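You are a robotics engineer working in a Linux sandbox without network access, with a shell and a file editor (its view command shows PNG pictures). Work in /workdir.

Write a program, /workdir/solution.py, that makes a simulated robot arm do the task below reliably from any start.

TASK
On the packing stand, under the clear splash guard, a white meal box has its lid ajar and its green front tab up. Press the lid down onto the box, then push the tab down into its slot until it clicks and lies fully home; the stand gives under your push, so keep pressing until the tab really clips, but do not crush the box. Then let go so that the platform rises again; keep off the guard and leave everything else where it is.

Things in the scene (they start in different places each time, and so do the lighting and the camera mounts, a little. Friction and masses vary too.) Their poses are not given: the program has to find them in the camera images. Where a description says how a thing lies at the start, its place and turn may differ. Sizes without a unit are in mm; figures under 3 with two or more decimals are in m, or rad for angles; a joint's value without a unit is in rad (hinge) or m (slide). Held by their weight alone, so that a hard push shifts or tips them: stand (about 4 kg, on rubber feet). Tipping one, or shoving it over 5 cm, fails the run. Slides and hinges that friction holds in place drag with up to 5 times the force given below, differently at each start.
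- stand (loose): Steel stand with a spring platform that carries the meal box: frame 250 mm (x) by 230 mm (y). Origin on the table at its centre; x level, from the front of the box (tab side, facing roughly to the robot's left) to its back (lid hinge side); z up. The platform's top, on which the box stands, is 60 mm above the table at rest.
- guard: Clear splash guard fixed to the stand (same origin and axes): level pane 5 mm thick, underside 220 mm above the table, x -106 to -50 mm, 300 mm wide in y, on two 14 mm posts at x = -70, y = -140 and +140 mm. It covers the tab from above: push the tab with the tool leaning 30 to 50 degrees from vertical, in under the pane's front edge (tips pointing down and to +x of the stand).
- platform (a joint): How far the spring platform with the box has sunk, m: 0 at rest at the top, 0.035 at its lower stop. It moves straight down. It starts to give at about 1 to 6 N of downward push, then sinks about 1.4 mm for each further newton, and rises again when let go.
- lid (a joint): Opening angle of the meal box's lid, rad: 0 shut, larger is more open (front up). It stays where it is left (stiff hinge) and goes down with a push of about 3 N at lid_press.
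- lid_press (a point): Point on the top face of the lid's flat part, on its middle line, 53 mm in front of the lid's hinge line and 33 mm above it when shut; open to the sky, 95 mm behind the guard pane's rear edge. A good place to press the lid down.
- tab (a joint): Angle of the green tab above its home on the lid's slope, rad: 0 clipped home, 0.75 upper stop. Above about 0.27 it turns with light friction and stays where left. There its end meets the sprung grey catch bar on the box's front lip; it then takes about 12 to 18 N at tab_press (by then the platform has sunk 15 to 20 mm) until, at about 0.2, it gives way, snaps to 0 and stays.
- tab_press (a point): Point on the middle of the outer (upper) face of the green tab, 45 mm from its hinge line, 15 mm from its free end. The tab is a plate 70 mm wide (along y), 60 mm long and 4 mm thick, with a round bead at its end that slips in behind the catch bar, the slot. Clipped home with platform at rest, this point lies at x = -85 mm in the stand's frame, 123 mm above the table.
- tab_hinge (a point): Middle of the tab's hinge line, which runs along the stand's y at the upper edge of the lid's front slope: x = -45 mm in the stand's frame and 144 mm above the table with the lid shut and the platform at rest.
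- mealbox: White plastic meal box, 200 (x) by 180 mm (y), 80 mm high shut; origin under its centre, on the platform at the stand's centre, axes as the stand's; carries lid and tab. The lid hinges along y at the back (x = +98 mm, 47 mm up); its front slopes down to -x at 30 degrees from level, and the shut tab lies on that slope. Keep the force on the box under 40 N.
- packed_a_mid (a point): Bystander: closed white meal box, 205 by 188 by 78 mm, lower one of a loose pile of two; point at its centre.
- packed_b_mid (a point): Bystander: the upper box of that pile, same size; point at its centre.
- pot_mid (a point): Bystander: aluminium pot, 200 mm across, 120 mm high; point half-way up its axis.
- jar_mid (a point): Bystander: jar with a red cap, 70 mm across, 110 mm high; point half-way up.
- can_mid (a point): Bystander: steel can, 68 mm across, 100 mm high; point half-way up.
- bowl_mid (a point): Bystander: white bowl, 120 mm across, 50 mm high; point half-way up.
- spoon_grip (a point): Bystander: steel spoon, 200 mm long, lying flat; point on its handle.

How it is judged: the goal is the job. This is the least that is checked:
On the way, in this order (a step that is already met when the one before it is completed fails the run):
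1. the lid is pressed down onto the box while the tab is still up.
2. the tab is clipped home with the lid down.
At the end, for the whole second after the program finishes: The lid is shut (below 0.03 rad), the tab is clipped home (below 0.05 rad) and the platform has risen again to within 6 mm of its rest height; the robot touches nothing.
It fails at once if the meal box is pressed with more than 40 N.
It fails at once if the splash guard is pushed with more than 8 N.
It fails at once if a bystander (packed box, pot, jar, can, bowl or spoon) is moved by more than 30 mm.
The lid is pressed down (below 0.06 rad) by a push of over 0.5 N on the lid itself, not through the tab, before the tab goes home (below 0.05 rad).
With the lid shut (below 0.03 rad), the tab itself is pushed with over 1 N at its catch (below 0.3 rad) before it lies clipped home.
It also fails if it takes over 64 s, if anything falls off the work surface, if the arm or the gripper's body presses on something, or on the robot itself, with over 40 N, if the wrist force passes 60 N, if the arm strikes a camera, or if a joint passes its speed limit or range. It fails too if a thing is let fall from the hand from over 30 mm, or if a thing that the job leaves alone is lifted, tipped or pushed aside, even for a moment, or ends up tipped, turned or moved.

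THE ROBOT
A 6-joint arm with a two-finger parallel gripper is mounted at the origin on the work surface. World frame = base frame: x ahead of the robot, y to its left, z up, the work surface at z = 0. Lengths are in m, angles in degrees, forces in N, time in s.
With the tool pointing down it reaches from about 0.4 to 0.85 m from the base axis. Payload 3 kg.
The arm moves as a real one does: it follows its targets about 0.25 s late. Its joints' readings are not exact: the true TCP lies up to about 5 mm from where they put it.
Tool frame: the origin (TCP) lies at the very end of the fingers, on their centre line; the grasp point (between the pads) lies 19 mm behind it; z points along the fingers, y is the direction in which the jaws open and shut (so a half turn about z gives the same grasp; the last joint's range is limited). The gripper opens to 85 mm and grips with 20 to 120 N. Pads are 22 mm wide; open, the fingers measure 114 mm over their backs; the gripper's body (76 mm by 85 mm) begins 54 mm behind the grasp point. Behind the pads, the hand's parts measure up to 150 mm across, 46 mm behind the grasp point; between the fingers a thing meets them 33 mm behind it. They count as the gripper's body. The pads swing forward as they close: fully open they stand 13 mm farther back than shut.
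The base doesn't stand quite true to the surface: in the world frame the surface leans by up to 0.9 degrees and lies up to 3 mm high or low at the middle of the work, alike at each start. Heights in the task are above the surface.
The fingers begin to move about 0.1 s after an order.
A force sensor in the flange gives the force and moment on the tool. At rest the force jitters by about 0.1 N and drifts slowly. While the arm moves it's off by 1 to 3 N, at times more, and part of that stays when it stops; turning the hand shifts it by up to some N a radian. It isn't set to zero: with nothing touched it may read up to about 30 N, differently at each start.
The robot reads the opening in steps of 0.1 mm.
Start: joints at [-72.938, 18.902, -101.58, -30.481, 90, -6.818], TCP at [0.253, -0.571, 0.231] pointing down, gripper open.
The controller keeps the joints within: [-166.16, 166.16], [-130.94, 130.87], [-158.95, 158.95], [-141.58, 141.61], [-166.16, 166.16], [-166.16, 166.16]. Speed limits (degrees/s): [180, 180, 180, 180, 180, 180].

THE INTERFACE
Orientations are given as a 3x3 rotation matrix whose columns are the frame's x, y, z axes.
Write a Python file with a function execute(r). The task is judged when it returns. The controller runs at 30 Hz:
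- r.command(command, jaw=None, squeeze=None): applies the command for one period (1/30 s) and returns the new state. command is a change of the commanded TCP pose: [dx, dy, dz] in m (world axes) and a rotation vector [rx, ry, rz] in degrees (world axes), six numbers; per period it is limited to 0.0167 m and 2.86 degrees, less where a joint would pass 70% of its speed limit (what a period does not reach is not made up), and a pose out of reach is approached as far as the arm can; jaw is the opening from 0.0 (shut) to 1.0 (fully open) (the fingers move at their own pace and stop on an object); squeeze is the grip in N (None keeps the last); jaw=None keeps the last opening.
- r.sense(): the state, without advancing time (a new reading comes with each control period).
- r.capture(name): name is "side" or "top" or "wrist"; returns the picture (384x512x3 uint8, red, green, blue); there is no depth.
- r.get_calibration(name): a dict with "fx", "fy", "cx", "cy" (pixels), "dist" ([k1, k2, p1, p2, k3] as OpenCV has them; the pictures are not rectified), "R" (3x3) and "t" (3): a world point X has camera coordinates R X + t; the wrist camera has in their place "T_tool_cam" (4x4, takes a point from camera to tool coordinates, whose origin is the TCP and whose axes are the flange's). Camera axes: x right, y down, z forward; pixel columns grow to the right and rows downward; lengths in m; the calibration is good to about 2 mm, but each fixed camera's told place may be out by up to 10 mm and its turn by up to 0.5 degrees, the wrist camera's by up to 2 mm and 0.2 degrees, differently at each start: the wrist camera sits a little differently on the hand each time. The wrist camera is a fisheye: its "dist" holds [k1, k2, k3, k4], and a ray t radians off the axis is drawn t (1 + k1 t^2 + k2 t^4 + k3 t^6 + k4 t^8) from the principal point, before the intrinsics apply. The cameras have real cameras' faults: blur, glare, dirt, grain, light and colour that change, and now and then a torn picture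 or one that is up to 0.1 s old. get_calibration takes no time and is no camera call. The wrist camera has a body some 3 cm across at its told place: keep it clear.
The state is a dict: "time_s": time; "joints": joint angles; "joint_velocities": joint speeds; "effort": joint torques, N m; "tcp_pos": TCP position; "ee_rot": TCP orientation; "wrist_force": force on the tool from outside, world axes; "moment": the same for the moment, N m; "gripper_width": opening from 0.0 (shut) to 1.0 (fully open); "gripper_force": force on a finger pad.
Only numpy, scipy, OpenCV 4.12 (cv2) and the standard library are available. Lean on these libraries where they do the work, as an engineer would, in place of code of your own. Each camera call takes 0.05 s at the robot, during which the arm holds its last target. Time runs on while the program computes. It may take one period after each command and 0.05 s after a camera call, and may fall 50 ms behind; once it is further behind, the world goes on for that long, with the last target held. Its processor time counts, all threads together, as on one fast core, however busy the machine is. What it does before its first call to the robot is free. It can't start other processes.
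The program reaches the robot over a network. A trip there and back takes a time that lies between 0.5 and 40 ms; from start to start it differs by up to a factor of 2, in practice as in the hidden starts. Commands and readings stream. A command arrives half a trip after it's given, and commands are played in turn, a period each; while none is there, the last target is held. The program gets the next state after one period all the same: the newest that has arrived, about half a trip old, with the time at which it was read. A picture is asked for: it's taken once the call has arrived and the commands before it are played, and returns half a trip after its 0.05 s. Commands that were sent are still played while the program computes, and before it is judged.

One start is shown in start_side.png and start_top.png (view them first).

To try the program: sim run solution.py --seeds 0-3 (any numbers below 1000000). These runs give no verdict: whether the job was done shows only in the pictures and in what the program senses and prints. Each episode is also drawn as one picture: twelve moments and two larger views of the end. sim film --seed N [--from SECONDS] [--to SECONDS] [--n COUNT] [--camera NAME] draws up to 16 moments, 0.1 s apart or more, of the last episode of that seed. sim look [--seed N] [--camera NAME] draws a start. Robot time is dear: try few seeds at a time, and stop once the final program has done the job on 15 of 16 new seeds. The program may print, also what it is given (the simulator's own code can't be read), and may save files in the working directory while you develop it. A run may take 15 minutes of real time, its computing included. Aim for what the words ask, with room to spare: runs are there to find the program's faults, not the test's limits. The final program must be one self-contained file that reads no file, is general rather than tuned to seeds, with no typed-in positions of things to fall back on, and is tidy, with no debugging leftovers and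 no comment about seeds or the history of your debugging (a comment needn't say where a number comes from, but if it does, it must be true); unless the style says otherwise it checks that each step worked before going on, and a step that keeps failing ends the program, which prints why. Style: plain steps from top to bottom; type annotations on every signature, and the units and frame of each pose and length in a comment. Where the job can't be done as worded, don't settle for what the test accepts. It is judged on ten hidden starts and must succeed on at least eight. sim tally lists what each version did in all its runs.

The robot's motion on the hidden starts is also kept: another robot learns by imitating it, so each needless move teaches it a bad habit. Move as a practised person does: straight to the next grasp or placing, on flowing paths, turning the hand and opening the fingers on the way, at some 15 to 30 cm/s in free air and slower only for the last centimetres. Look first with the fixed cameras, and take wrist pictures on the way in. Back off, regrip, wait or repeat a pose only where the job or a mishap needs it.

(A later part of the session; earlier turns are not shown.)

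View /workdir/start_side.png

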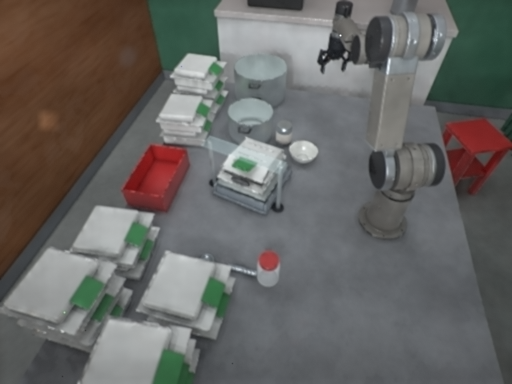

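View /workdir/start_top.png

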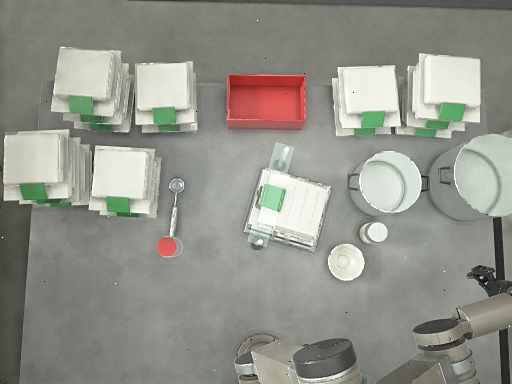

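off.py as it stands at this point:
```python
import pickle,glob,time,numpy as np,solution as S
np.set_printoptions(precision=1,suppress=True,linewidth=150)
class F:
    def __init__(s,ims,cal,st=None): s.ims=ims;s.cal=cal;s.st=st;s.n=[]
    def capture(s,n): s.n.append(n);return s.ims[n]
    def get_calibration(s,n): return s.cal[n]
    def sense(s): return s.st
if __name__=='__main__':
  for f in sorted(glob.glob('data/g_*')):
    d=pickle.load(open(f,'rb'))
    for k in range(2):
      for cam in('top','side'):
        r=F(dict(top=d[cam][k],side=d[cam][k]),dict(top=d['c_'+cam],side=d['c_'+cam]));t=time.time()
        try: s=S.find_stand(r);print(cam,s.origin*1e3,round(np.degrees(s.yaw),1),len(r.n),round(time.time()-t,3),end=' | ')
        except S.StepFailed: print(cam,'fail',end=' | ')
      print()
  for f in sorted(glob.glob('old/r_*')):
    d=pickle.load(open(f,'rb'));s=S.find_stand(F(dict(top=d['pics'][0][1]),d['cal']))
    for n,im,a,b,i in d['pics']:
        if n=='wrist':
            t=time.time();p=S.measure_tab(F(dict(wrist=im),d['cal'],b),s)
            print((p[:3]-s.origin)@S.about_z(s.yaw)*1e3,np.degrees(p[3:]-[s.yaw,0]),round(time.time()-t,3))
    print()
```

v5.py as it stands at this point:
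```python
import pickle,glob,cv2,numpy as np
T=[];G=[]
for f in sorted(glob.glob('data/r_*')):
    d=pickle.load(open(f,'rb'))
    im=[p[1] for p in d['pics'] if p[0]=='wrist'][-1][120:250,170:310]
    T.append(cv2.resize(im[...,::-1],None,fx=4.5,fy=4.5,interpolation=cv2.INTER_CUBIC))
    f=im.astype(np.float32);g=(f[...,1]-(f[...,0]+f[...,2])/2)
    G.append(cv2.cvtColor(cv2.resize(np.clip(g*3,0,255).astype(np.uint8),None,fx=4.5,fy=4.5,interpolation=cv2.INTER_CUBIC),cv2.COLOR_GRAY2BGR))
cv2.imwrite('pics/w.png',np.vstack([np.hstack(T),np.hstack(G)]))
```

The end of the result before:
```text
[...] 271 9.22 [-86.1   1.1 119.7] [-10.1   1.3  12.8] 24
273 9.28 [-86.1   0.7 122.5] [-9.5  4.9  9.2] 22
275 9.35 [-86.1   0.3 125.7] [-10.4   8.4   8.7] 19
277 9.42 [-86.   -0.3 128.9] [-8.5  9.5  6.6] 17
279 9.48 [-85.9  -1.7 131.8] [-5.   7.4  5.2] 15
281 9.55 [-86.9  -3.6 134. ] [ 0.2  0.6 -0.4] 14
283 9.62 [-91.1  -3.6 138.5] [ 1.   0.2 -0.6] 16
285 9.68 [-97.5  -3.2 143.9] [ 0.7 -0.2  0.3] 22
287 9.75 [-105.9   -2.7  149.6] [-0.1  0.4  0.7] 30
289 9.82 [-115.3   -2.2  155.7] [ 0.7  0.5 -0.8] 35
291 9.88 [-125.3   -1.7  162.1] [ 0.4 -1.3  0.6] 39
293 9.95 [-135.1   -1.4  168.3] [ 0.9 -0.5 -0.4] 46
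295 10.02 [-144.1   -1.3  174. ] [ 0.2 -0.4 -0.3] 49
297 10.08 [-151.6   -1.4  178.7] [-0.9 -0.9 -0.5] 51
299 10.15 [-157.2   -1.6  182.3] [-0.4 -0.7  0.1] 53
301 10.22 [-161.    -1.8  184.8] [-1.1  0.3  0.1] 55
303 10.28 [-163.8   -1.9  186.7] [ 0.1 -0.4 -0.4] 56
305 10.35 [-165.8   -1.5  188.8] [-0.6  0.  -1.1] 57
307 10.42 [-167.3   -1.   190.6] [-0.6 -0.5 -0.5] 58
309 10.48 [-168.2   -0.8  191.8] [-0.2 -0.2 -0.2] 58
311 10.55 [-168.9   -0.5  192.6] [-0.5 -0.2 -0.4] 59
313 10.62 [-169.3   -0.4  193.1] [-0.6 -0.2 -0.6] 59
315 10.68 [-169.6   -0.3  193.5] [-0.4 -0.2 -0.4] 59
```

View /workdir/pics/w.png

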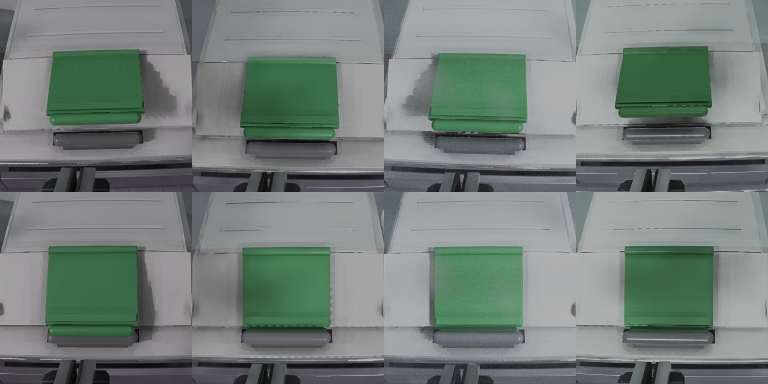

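```bash
cd /workdir; cat > v9.py <<'E'
import pickle,glob,sys,numpy as np,solution as S
np.set_printoptions(precision=1,suppress=True,linewidth=150)
for f in sys.argv[1:]:
    d=pickle.load(open(f,'rb'));st=S.Stand.from_tab(d['notes']['tabs'][0],S.TAB_HINGE);R=S.about_z(st.yaw)
    L=[s for _,s in d['log']];P=np.array([(s['tcp_pos']-st.origin)@R for s in L])*1e3;F=np.array([s['wrist_force'] for s in L])@R
    k=[p[4] for p in d['pics'] if p[0]=='wrist'][0];j=k+P[k:,2].argmin();print(f)
    for n in range(k+26,j+3): g=F[n]-np.median(F[k+15:k+22],0);print(n,P[n],g,round(P[n,2]+1.4*g[2],1))
E
python3 v9.py data/r_*46978508.pkl data/r_*30943508.pkl data/r_*74858359.pkl
```

```text
data/r_1799216356646978508.pkl
227 [-102.9   -1.3  166.1] [-0.5  0.4 -0.9] 164.8
228 [-100.4   -1.5  164.4] [-0.5  0.8 -0.4] 163.8
229 [-98.4  -1.7 162.7] [-0.4 -0.1  0. ] 162.8
230 [-96.8  -1.8 161.2] [-0.5 -0.5 -1.1] 159.6
231 [-95.4  -1.7 159.9] [-0.9 -0.4 -0.1] 159.8
232 [-94.2  -1.3 159. ] [-3.9 -0.6  4. ] 164.6
233 [-93.1  -0.9 158.2] [-4.7 -0.8  4.7] 164.7
234 [-92.1  -0.6 157.2] [-5.8  0.1  5.6] 165.0
235 [-91.3  -0.5 156.1] [-6.1  0.1  5.7] 164.0
236 [-90.7  -0.5 155. ] [-7.2 -0.   7. ] 164.8
237 [-90.3  -0.5 153.9] [-7.2  0.1  8.1] 165.2
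238 [-89.9  -0.5 152.8] [-8.1 -0.2  8. ] 163.9
239 [-89.7  -0.4 151.6] [-8.9 -0.   8.1] 163.0
240 [-89.5  -0.4 150.5] [-8.2 -0.5  8.3] 162.0
241 [-89.3  -0.4 149.2] [-8.3 -0.5  7.6] 159.8
242 [-89.2  -0.4 148. ] [-8.9  0.4  7.2] 158.1
243 [-89.1  -0.4 146.8] [-9.4  0.1  7.1] 156.7
244 [-89.1  -0.4 145.5] [-10.2   0.3   7.6] 156.1
245 [-89.   -0.3 144.3] [-10.4   0.2   7.6] 154.9
246 [-88.8  -0.4 143.1] [-8.7  0.7  6.9] 152.8
247 [-88.7  -0.4 141.9] [-8.9  0.8  6.1] 150.5
248 [-88.5  -0.4 140.8] [-8.   0.8  6.8] 150.4
249 [-88.3  -0.4 139.6] [-7.6  1.3  6.8] 149.1
250 [-88.2  -0.4 138.6] [-6.7  1.2  6.7] 147.9
251 [-88.   -0.4 137.7] [-6.2  1.5  6.4] 146.6
252 [-87.9  -0.5 137.2] [-5.9  2.3  6.2] 145.9
253 [-87.8  -0.5 137.1] [-6.8  1.8  6. ] 145.5
254 [-87.9  -0.5 137.1] [-6.4  2.1  6.2] 145.7
255 [-87.9  -0.5 137.1] [-6.5  2.   7. ] 146.9
256 [-87.8  -0.5 137.3] [-5.9  1.9  3.7] 142.5
data/r_1799216357630943508.pkl
216 [-101.4    1.3  158.7] [ 0.9 -1.1 -0.2] 158.5
217 [-99.3   1.2 157.1] [ 0.3 -1.  -0.6] 156.2
218 [-97.5   1.  155.6] [ 0.3 -1.3  0.1] 155.8
219 [-95.9   0.9 154.4] [ 0.4 -0.7 -0.3] 153.9
220 [-94.4   0.8 153.3] [ 0.2 -0.3 -1. ] 151.9
221 [-93.3   0.8 152.5] [-2.3 -0.6  2.5] 155.9
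222 [-92.6   1.  151.9] [-2.1 -0.6  3.2] 156.4
223 [-91.9   1.  151.3] [-2.9 -1.1  3.2] 155.8
224 [-91.2   1.1 150.8] [-2.8 -0.8  3.5] 155.7
225 [-90.6   1.2 150.3] [-3.2 -1.6  3.7] 155.6
226 [-90.    1.3 149.9] [-2.8 -1.4  3.4] 154.7
227 [-89.6   1.4 149.4] [-3.3 -1.9  3.8] 154.7
228 [-89.2   1.5 148.4] [-3.  -1.5  3.7] 153.5
229 [-88.7   1.4 147. ] [-3.1 -0.6  4.1] 152.8
230 [-88.3   1.4 145.5] [-3.  -0.3  3.9] 150.9
231 [-88.    1.3 144. ] [-3.6  0.4  4. ] 149.6
232 [-87.6   1.2 142.4] [-3.8  0.4  3.5] 147.3
233 [-87.3   1.1 140.9] [-4.2  0.8  3.5] 145.8
234 [-87.    1.1 139.4] [-3.5  0.7  3.1] 143.7
235 [-86.7   1.1 138. ] [-3.7  1.   6.6] 147.3
236 [-86.6   1.2 136.8] [-5.9  0.8  6.3] 145.6
237 [-86.6   1.2 135.6] [-7.   0.5  6.9] 145.3
238 [-86.5   1.2 134.4] [-6.6  0.6  8. ] 145.6
239 [-86.5   1.3 133.3] [-7.5  0.3  8. ] 144.5
240 [-86.5   1.3 132.2] [-7.   0.2  8.8] 144.5
241 [-86.4   1.4 131.1] [-7.8 -0.8  9.2] 143.9
242 [-86.3   1.4 130. ] [-8.4 -0.8 10. ] 144.0
243 [-86.3   1.4 128.8] [-8.4 -0.9 11.2] 144.5
244 [-86.2   1.4 127.7] [-7.1 -0.8 11.7] 144.0
245 [-86.1   1.5 126.6] [-7.7 -0.8 11.7] 143.0
246 [-85.9   1.5 125.5] [-6.2 -1.6 12.3] 142.7
247 [-85.6   1.6 124.4] [-2.8 -1.8 10.4] 138.9
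248 [-85.    1.5 123.1] [ 3.5 -1.3  7.6] 133.8
249 [-84.3   1.4 121.6] [ 0.4 -1.5 17.8] 146.5
250 [-84.3   1.6 120.8] [-3.5 -1.7  6.1] 129.3
251 [-84.2   1.6 119.6] [-3.9 -2.1  8.9] 132.0
252 [-84.2   1.6 118.5] [-4.6 -2.1 10.2] 132.8
253 [-84.3   1.6 117.3] [-4.4 -3.1 11.2] 133.0
254 [-84.2   1.6 116.2] [-4.6 -2.6 12.4] 133.6
255 [-84.3   1.6 115.1] [-4.4 -3.  12.9] 133.1
256 [-84.3   1.6 114.2] [-4.3 -3.4 12.5] 131.6
257 [-84.3   1.6 113.7] [-4.8 -3.1 12.7] 131.4
258 [-84.2   1.6 113.5] [-4.8 -3.  12.9] 131.6
259 [-84.2   1.6 113.5] [-4.5 -2.9 13.4] 132.2
260 [-84.2   1.6 113.5] [-4.3 -3.  13.5] 132.4
261 [-84.2   1.6 113.4] [-4.2 -3.2 13. ] 131.7
262 [-84.2   1.6 113.5] [-4.6 -3.  13.5] 132.3
263 [-84.1   1.2 113.3] [-8.1  1.1 12.4] 130.7
264 [-83.8   0.6 113.7] [-12.7   8.   12.2] 130.7
265 [-83.7   0.3 114.6] [-15.6  10.   10.6] 129.5
data/r_1799216357674858359.pkl
232 [-104.3    0.8  163.2] [ 0.5 -0.3  0. ] 163.2
233 [-101.7    0.7  161.4] [ 0.3 -0.2  0.4] 161.9
234 [-99.5   0.6 159.7] [ 0.2 -0.1 -0.1] 159.6
235 [-97.6   0.5 158.2] [-0.2  0.3 -0.4] 157.7
236 [-95.9   0.5 156.9] [-3.6 -0.3  3.8] 162.3
237 [-94.7   0.6 156. ] [-3.6 -0.5  4.9] 162.8
238 [-93.8   0.7 155. ] [-4.2 -0.7  4.9] 161.9
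239 [-92.8   0.7 154.1] [-4.4 -0.8  5.3] 161.5
240 [-91.9   0.8 153.4] [-4.7  0.1  5.1] 160.5
241 [-91.1   0.8 152.6] [-4.9 -0.3  5.2] 159.9
242 [-90.5   0.9 152. ] [-5.5  0.2  3.9] 157.5
243 [-89.9   1.  151.5] [-5.4 -1.1  5. ] 158.5
244 [-89.5   1.1 151. ] [-5.6 -0.9  5.2] 158.3
245 [-89.1   1.2 150.6] [-5.2 -1.7  6.4] 159.5
246 [-88.8   1.3 149.7] [-5.1 -1.9  5.6] 157.6
247 [-88.6   1.3 148.6] [-6.8 -1.1  5.4] 156.1
248 [-88.4   1.3 147.5] [-6.2 -1.1  5.5] 155.1
249 [-88.2   1.3 146.3] [-6.6 -1.   5.6] 154.1
250 [-88.1   1.3 145.1] [-6.7 -1.   5.5] 152.9
251 [-87.9   1.3 144. ] [-5.5 -1.   5.4] 151.5
252 [-87.7   1.3 142.8] [-5.  -0.7  5.6] 150.7
253 [-87.5   1.4 141.6] [-5.1 -0.8  5.3] 149.1
254 [-87.2   1.4 140.3] [-4.8 -0.9  5.4] 147.8
255 [-87.1   1.4 138.8] [-7.3 -1.1  6.1] 147.4
256 [-87.    1.3 137.5] [-8.4 -0.8  7.7] 148.2
257 [-87.    1.4 136.4] [-8.9 -1.6  8.5] 148.2
258 [-87.    1.4 135.2] [-9.6 -1.9  9.2] 148.1
259 [-87.    1.5 134.1] [-9.6 -2.3  9.8] 147.8
260 [-87.    1.5 133. ] [-9.6 -2.5 10.8] 148.0
261 [-86.9   1.5 131.9] [-10.1  -2.6  10.9] 147.1
262 [-86.9   1.5 130.8] [-10.6  -2.7  11.4] 146.7
263 [-86.9   1.6 129.7] [-11.9  -3.4  12.2] 146.8
264 [-86.8   1.6 128.5] [-11.9  -3.   13.1] 146.8
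265 [-86.8   1.6 127.4] [-12.1  -2.7  13.9] 146.9
266 [-86.7   1.6 126.3] [-11.1  -3.3  14.1] 146.0
267 [-86.6   1.7 125.1] [-10.9  -3.   14.6] 145.6
268 [-86.5   1.7 124. ] [-11.3  -4.2  14. ] 143.7
269 [-86.3   1.8 123. ] [-9.5 -5.1 15. ] 144.0
270 [-86.    1.8 121.8] [-4.7 -4.4 13.5] 140.7
271 [-85.3   1.7 120.4] [ 2.9 -1.5  6.9] 130.1
272 [-84.4   2.  119.3] [ 0.1 -2.7 21.8] 149.9
273 [-84.4   2.2 118.3] [-4.8 -4.7 12.7] 136.2
274 [-84.4   2.1 117.1] [-4.9 -4.1 13. ] 135.3
275 [-84.3   2.1 116. ] [-5.4 -3.9 12.9] 134.1
276 [-84.4   2.1 114.9] [-4.6 -4.1 13.7] 134.1
277 [-84.4   2.2 113.8] [-5.  -3.9 14.5] 134.1
278 [-84.4   2.1 112.8] [-5.3 -4.6 14.8] 133.5
279 [-84.3   2.1 112.1] [-5.7 -4.4 15. ] 133.2
280 [-84.3   2.1 111.9] [-5.2 -4.5 15.4] 133.5
281 [-84.3   2.1 111.9] [-5.5 -4.8 16.8] 135.3
282 [-84.3   2.1 111.9] [-5.4 -4.3 16.2] 134.5
283 [-84.4   2.1 111.9] [-5.5 -4.2 16. ] 134.3
284 [-84.3   2.1 111.9] [-5.6 -4.5 16.2] 134.6
285 [-84.2   1.9 111.8] [-9.3 -1.7 16.5] 134.9
286 [-83.9   1.3 111.9] [-15.5   3.8  14.1] 131.7
287 [-83.8   1.  112.8] [-18.2   6.7  13.3] 131.3
```

```bash
cd /workdir; cat > v10.py <<'E'
import pickle,glob,numpy as np,solution as S
from off import F
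from scipy.optimize import least_squares
from scipy.spatial.transform import Rotation
np.set_printoptions(precision=1,suppress=True,linewidth=150)
A=np.linspace(0,2*np.pi,32,endpoint=False)
def fit(v,seen,D,g,shape,slope):
    def m(p):
        P=(Rotation.from_euler('ZY',[p[3],slope]).apply(shape)+p[:3])@v.rot.T+v.shift
        return (P[:,:2]/P[:,2:]@D).max(0)-seen
    r=least_squares(m,g[:4],x_scale=[.01,.01,.01,.1],loss='soft_l1');return r.x,np.sqrt(np.mean(r.fun**2))
for f in sorted(glob.glob('old/r_*'))[3:]+sorted(glob.glob('data/r_*')):
    d=pickle.load(open(f,'rb'));w=[p for p in d['pics'] if p[0]=='wrist'];N=d['notes']
    if 'tabs' in N: g=N['tabs'][0];p=w[-1]
    else: g=np.r_[N['o2']+S.about_z(N['yaw2'])@S.TAB_HINGE,N['yaw2'],0];p=w[3]
    v=S.View(F(dict(wrist=p[1]),d['cal'],p[3]),'wrist');e=v.project(S.tab_points(g)).mean(0)
    patch=min(S.green_patches(v,.1,1500),key=lambda q:np.linalg.norm(q.mean(0)-e))
    D=v.matrix[0,0]*np.array([np.cos(A),np.sin(A)]);seen=(v.undistort(S.sharp_outline(v,patch))@D).max(0)
    print(f[-12:],end=' ')
    for name,sh,sl in (('catch',S.TAB_SHAPE,-14.5),('catchw',S.TAB_SHAPE,-20),('home',S.TAB_SHAPE,-30))+tuple((f'h{L}',np.maximum(S.TAB_SHAPE,[-L/1e3,-1,-1]),-30) for L in (60,62,64)):
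        x,e=fit(v,seen,D,g,sh,np.radians(sl));print(name,round(e,2),round((x[2]-g[2])*1e3,1),end=' | ')
    print()
E
python3 v10.py
```

```text
70295227.pkl catch 1.16 -0.9 | catchw 0.75 -1.1 | home 0.33 0.8 | h60 1.5 3.3 | h62 1.05 3.1 | h64 0.54 1.9 | 
80227852.pkl catch 1.31 -2.3 | catchw 0.89 -2.2 | home 0.37 0.1 | h60 1.28 2.5 | h62 0.82 2.3 | h64 0.35 1.1 | 
46978508.pkl catch 0.94 3.7 | catchw 0.65 3.8 | home 0.8 6.2 | h60 1.8 8.3 | h62 1.36 7.5 | h64 0.97 7.2 | 
30943508.pkl catch 0.84 -4.3 | catchw 0.56 -4.3 | home 0.42 -2.0 | h60 1.29 0.6 | h62 0.88 0.4 | h64 0.44 -1.0 | 
74858359.pkl catch 1.14 -1.2 | catchw 0.83 -1.1 | home 0.52 0.9 | h60 1.62 3.3 | h62 1.18 3.1 | h64 0.71 1.9 | 
18130374.pkl catch 1.1 -0.3 | catchw 0.76 -0.4 | home 0.51 1.6 | h60 1.54 4.3 | h62 1.13 4.1 | h64 0.68 2.8 |
```

```bash
cd /workdir; cat > v11.py <<'E'
import pickle,glob,numpy as np,solution as S,cv2
from off import F
T=[]
for f in sorted(glob.glob('old/r_*'))[3:]+sorted(glob.glob('data/r_*')):
    d=pickle.load(open(f,'rb'));w=[p for p in d['pics'] if p[0]=='wrist'];N=d['notes']
    if 'tabs' in N: g=N['tabs'][0].copy();p=w[-1]
    else: g=np.r_[N['o2']+S.about_z(N['yaw2'])@S.TAB_HINGE,N['yaw2'],0];p=w[3]
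    v=S.View(F(dict(wrist=p[1]),d['cal'],p[3]),'wrist');e=v.project(S.tab_points(g)).mean(0)
    patch=min(S.green_patches(v,.1,1500),key=lambda q:np.linalg.norm(q.mean(0)-e));h=S.sharp_outline(v,patch)
    big=cv2.resize(p[1][...,::-1],None,fx=5,fy=5,interpolation=cv2.INTER_CUBIC)
    cv2.polylines(big,[np.int32(h*5+2)],True,(0,0,255))
    for sl,c in((-30,(255,0,0)),(-14.5,(0,255,255))):
        g[4]=np.radians(sl);cv2.polylines(big,[cv2.convexHull(np.int32(v.project(S.tab_points(g))*5+2))],True,c)
    c=np.int32(h.mean(0)*5);T.append(big[c[1]-300:c[1]+330,c[0]-290:c[0]+290])
cv2.imwrite('pics/w.png',np.vstack([np.hstack(T[:3]),np.hstack(T[3:6])]))
E
python3 v11.py
```

View /workdir/pics/w.png

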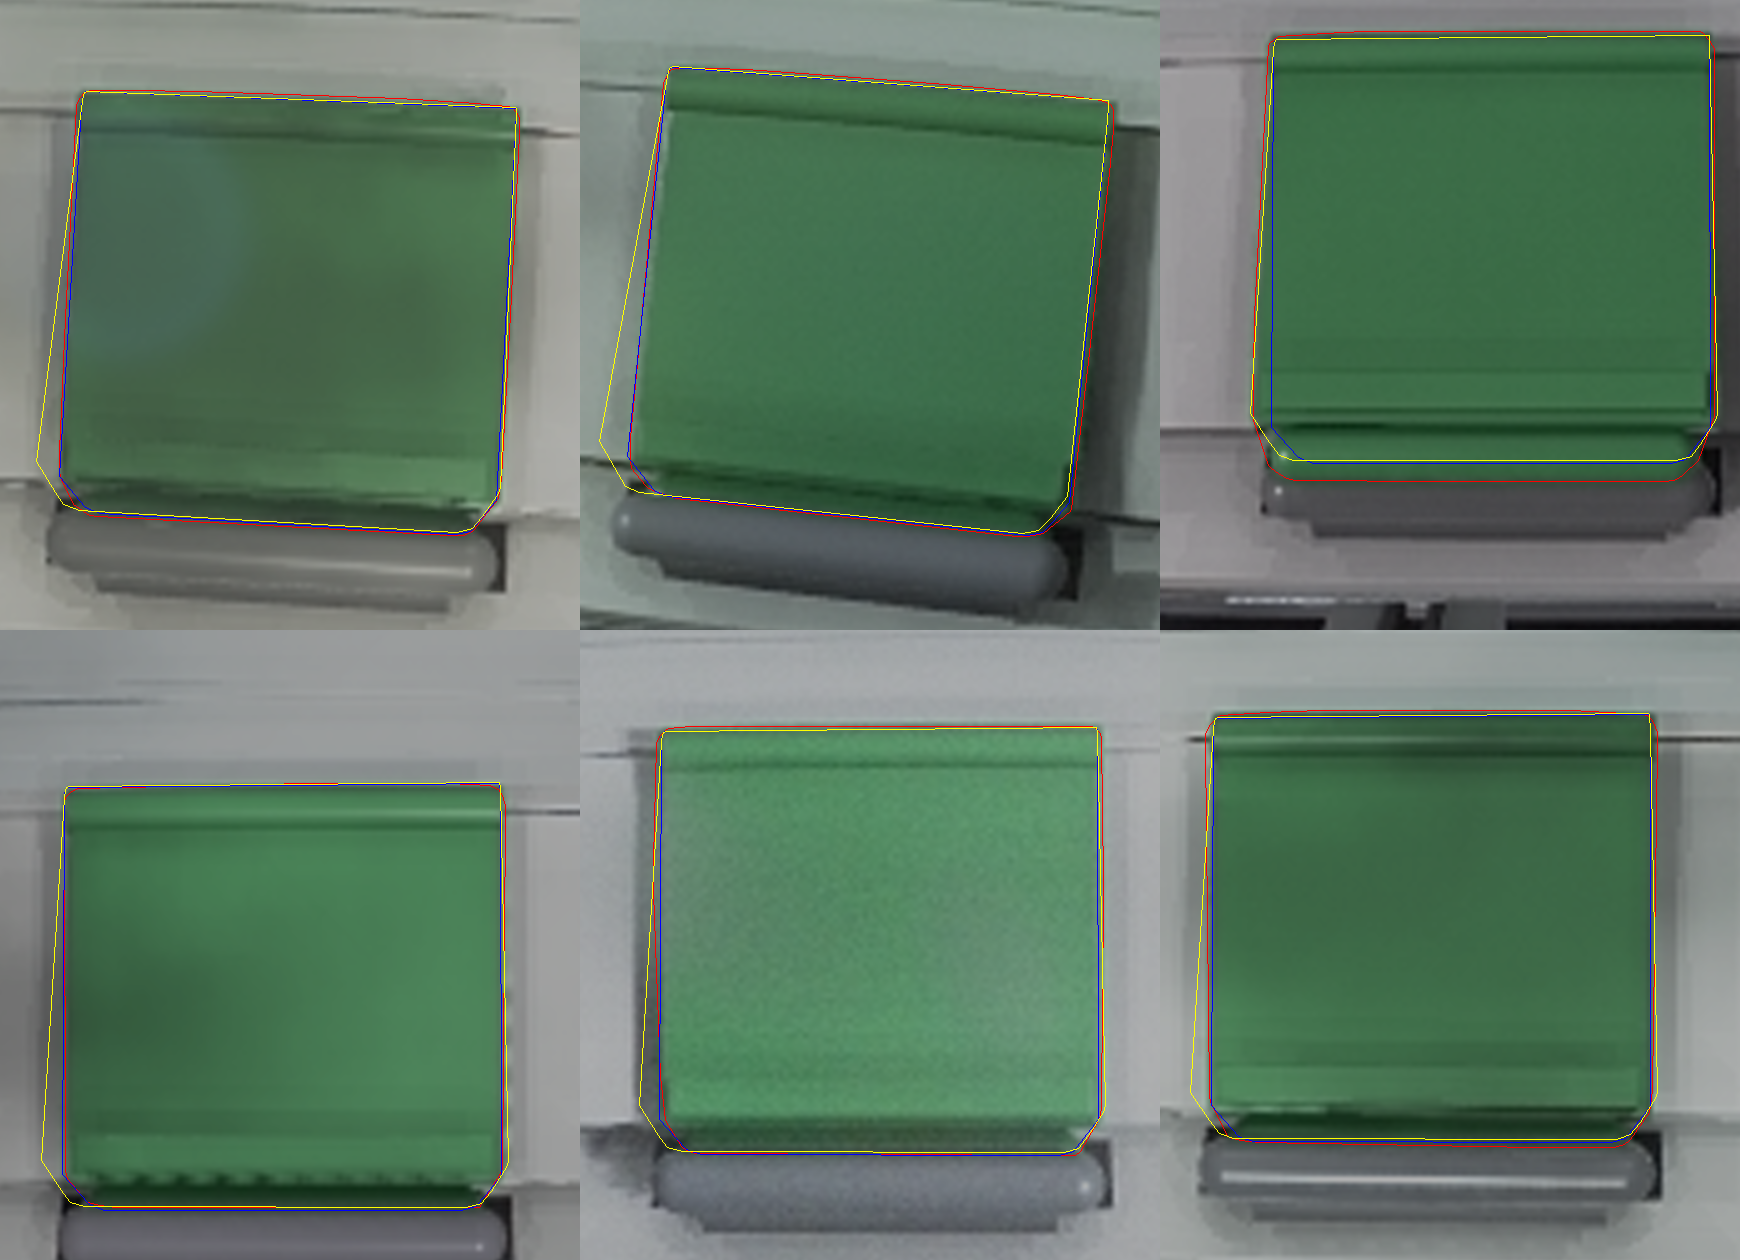

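```bash
cd /workdir; cat > v12.py <<'E'
import pickle,glob,numpy as np,solution as S
from off import F
from scipy.optimize import least_squares
from scipy.spatial.transform import Rotation
exec(open('fit.py').read().split('TAB=')[0])
np.set_printoptions(precision=1,suppress=True,linewidth=150)
A=np.linspace(0,2*np.pi,32,endpoint=False);D=335.44*np.array([np.cos(A),np.sin(A)])
R=[]
for f in sorted(glob.glob('old/r_*'))[3:]+sorted(glob.glob('data/r_*')):
    d=pickle.load(open(f,'rb'));w=[p for p in d['pics'] if p[0]=='wrist'];N=d['notes']
    if 'tabs' in N: g=N['tabs'][0];st=[None,-14.5 if '46978508' in f else -30]
    else: g=np.r_[N['o2']+S.about_z(N['yaw2'])@S.TAB_HINGE,N['yaw2'],0];st=[None]*3+[-30]*3
    V=[]
    for p,s in zip(w,st):
        v=S.View(F(dict(wrist=p[1]),d['cal'],p[3]),'wrist');e=v.project(S.tab_points(g)).mean(0)
        patch=min(S.green_patches(v,.1,1500),key=lambda q:np.linalg.norm(q.mean(0)-e))
        V.append((v,(v.undistort(S.sharp_outline(v,patch))@D).max(0),s))
    R.append((g,V))
def m(v,seen,p,M):
    P=(Rotation.from_euler('ZY',p[3:]).apply(M)+p[:3])@v.rot.T+v.shift
    return (P[:,:2]/P[:,2:]@D).max(0)-seen
s0=np.array([3,0,60,4,62,-3,29.,66,0]);ss=np.array([1,.3,1,.5,3,3,2,3,.5])
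def res(x):
    M=tab_model(*x[:7]/1e3);M[:,1]*=1+x[8]/35;MH=np.maximum(M,[-x[7]/1e3,-1,-1]);out=[(x[:9]-s0)/ss];k=9
    for g,V in R:
        p=g+np.r_[x[k:k+3]/1e3,np.radians(x[k+3:k+5])];k+=5
        for v,seen,s in V:
            q=p.copy();q[:3]+=x[k:k+3]/1e3;out.append(x[k:k+3]/.5);k+=3
            if s is not None:q[4]=np.radians(s)
            out.append(m(v,seen,q,MH if s==-30 else M))
    return np.concatenate(out)
r=least_squares(res,np.r_[s0,np.zeros(sum(5+3*len(V) for g,V in R))],loss='soft_l1');print(r.x[:9],np.sqrt(np.mean(r.fun**2)))
k=9
for g,V in R: print(r.x[k:k+5]);k+=5+3*len(V)
x=r.x;M=tab_model(*x[:7]/1e3);M[:,1]*=1+x[8]/35
for name,MM in(('old',S.TAB_SHAPE),('new',M)):
  for g,V in R:
    a,b=(V[0],V[1]) if len(V)==2 else (V[2],V[3])
    f=least_squares(lambda p:m(*a[:2],p,MM),g,x_scale=[.01,.01,.01,.1,.1],loss='soft_l1');p=f.x
    print(name,b[2],np.degrees(p[4:]),round(np.sqrt(np.mean(f.fun**2)),2),end=' ')
    for sg in(.0002,.0005,.001):
        h=least_squares(lambda q:np.r_[m(*b[:2],q,MM),(q-p)[:3]/sg],np.r_[p[:4],-.4],x_scale=[.01,.01,.01,.1,.1],loss='soft_l1')
        print(np.degrees(h.x[4:]),round(np.sqrt(np.mean(h.fun[:32]**2)),2),end=' ')
    print()
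E
python3 v12.py
```

```text
[ 4.7  0.1 57.   4.4 61.6 -1.6 28.  63.5 -0.1] 0.4750427723805653
[0.4 2.5 0.4 0.2 5.2]
[-0.8  2.6  0.  -0.3  0.7]
[-1.3  3.7  1.4  0.2  3.2]
[ 0.3  1.4 -1.5 -0.1  2.4]
[ 0.2  2.5  0.2 -0.1  2.9]
[-0.5  3.2  0.7 -0.2  2.3]
old -30 [3.] 0.39 [-28.4] 0.37 [-28.9] 0.35 [-29.4] 0.34 
old -30 [-1.2] 0.65 [-30.3] 0.38 [-30.8] 0.36 [-31.] 0.35 
old -14.5 [4.2] 0.24 [-19.3] 1.34 [-20.4] 0.91 [-21.4] 0.69 
old -30 [-3.] 0.39 [-32.3] 0.5 [-33.4] 0.4 [-33.7] 0.39 
old -30 [-0.5] 0.34 [-29.5] 0.56 [-29.8] 0.55 [-30.5] 0.52 
old -30 [6.] 0.31 [-25.5] 0.6 [-26.4] 0.58 [-27.2] 0.56 
new -30 [5.9] 0.32 [-35.1] 0.78 [-34.6] 0.75 [-33.9] 0.73 
new -30 [1.2] 0.48 [-34.5] 0.99 [-34.3] 0.98 [-33.6] 0.96 
new -14.5 [6.6] 0.24 [-17.8] 0.62 [-17.8] 0.53 [-17.8] 0.46 
new -30 [0.4] 0.39 [-37.1] 0.91 [-37.8] 0.88 [-37.8] 0.88 
new -30 [2.5] 0.3 [-35.3] 0.66 [-34.8] 0.63 [-34.7] 0.63 
new -30 [8.3] 0.29 [-34.1] 0.73 [-33.6] 0.7 [-33.3] 0.7
```

```bash
cd /workdir; sed -i 's/^s0=.*/s0=np.array([3.5,0,59,4,63,-1,29.,66,0]);ss=np.array([.01,.01,.01,.01,3,3,2,3,.01])/' v12.py; python3 v12.py | grep -v ^old
```

```text
[ 3.5  0.  59.   4.  64.5 -0.5 27.8 64.4 -0. ] 0.4657627030853943
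[0.1 1.  0.5 0.1 4.8]
[-0.7  0.9  0.1 -0.2  0.4]
[-0.4  1.4  0.8  0.2  2.3]
[-0.2 -0.  -1.3 -0.1  2.9]
[0.1 1.  0.4 0.3 3. ]
[-0.3  1.7  1.  -0.2  2. ]
new -30 [5.4] 0.34 [-37.2] 1.07 [-36.9] 1.03 [-36.8] 1.02 
new -30 [0.6] 0.4 [-36.5] 1.29 [-36.5] 1.29 [-36.4] 1.28 
new -14.5 [6.1] 0.26 [-16.3] 0.48 [-16.4] 0.43 [-16.3] 0.4 
new -30 [0.4] 0.4 [-39.5] 1.16 [-40.4] 1.14 [-40.6] 1.14 
new -30 [2.2] 0.35 [-37.7] 0.91 [-37.2] 0.88 [-37.2] 0.87 
new -30 [7.6] 0.34 [-36.5] 1.0 [-36.3] 0.97 [-36.3] 0.96
```

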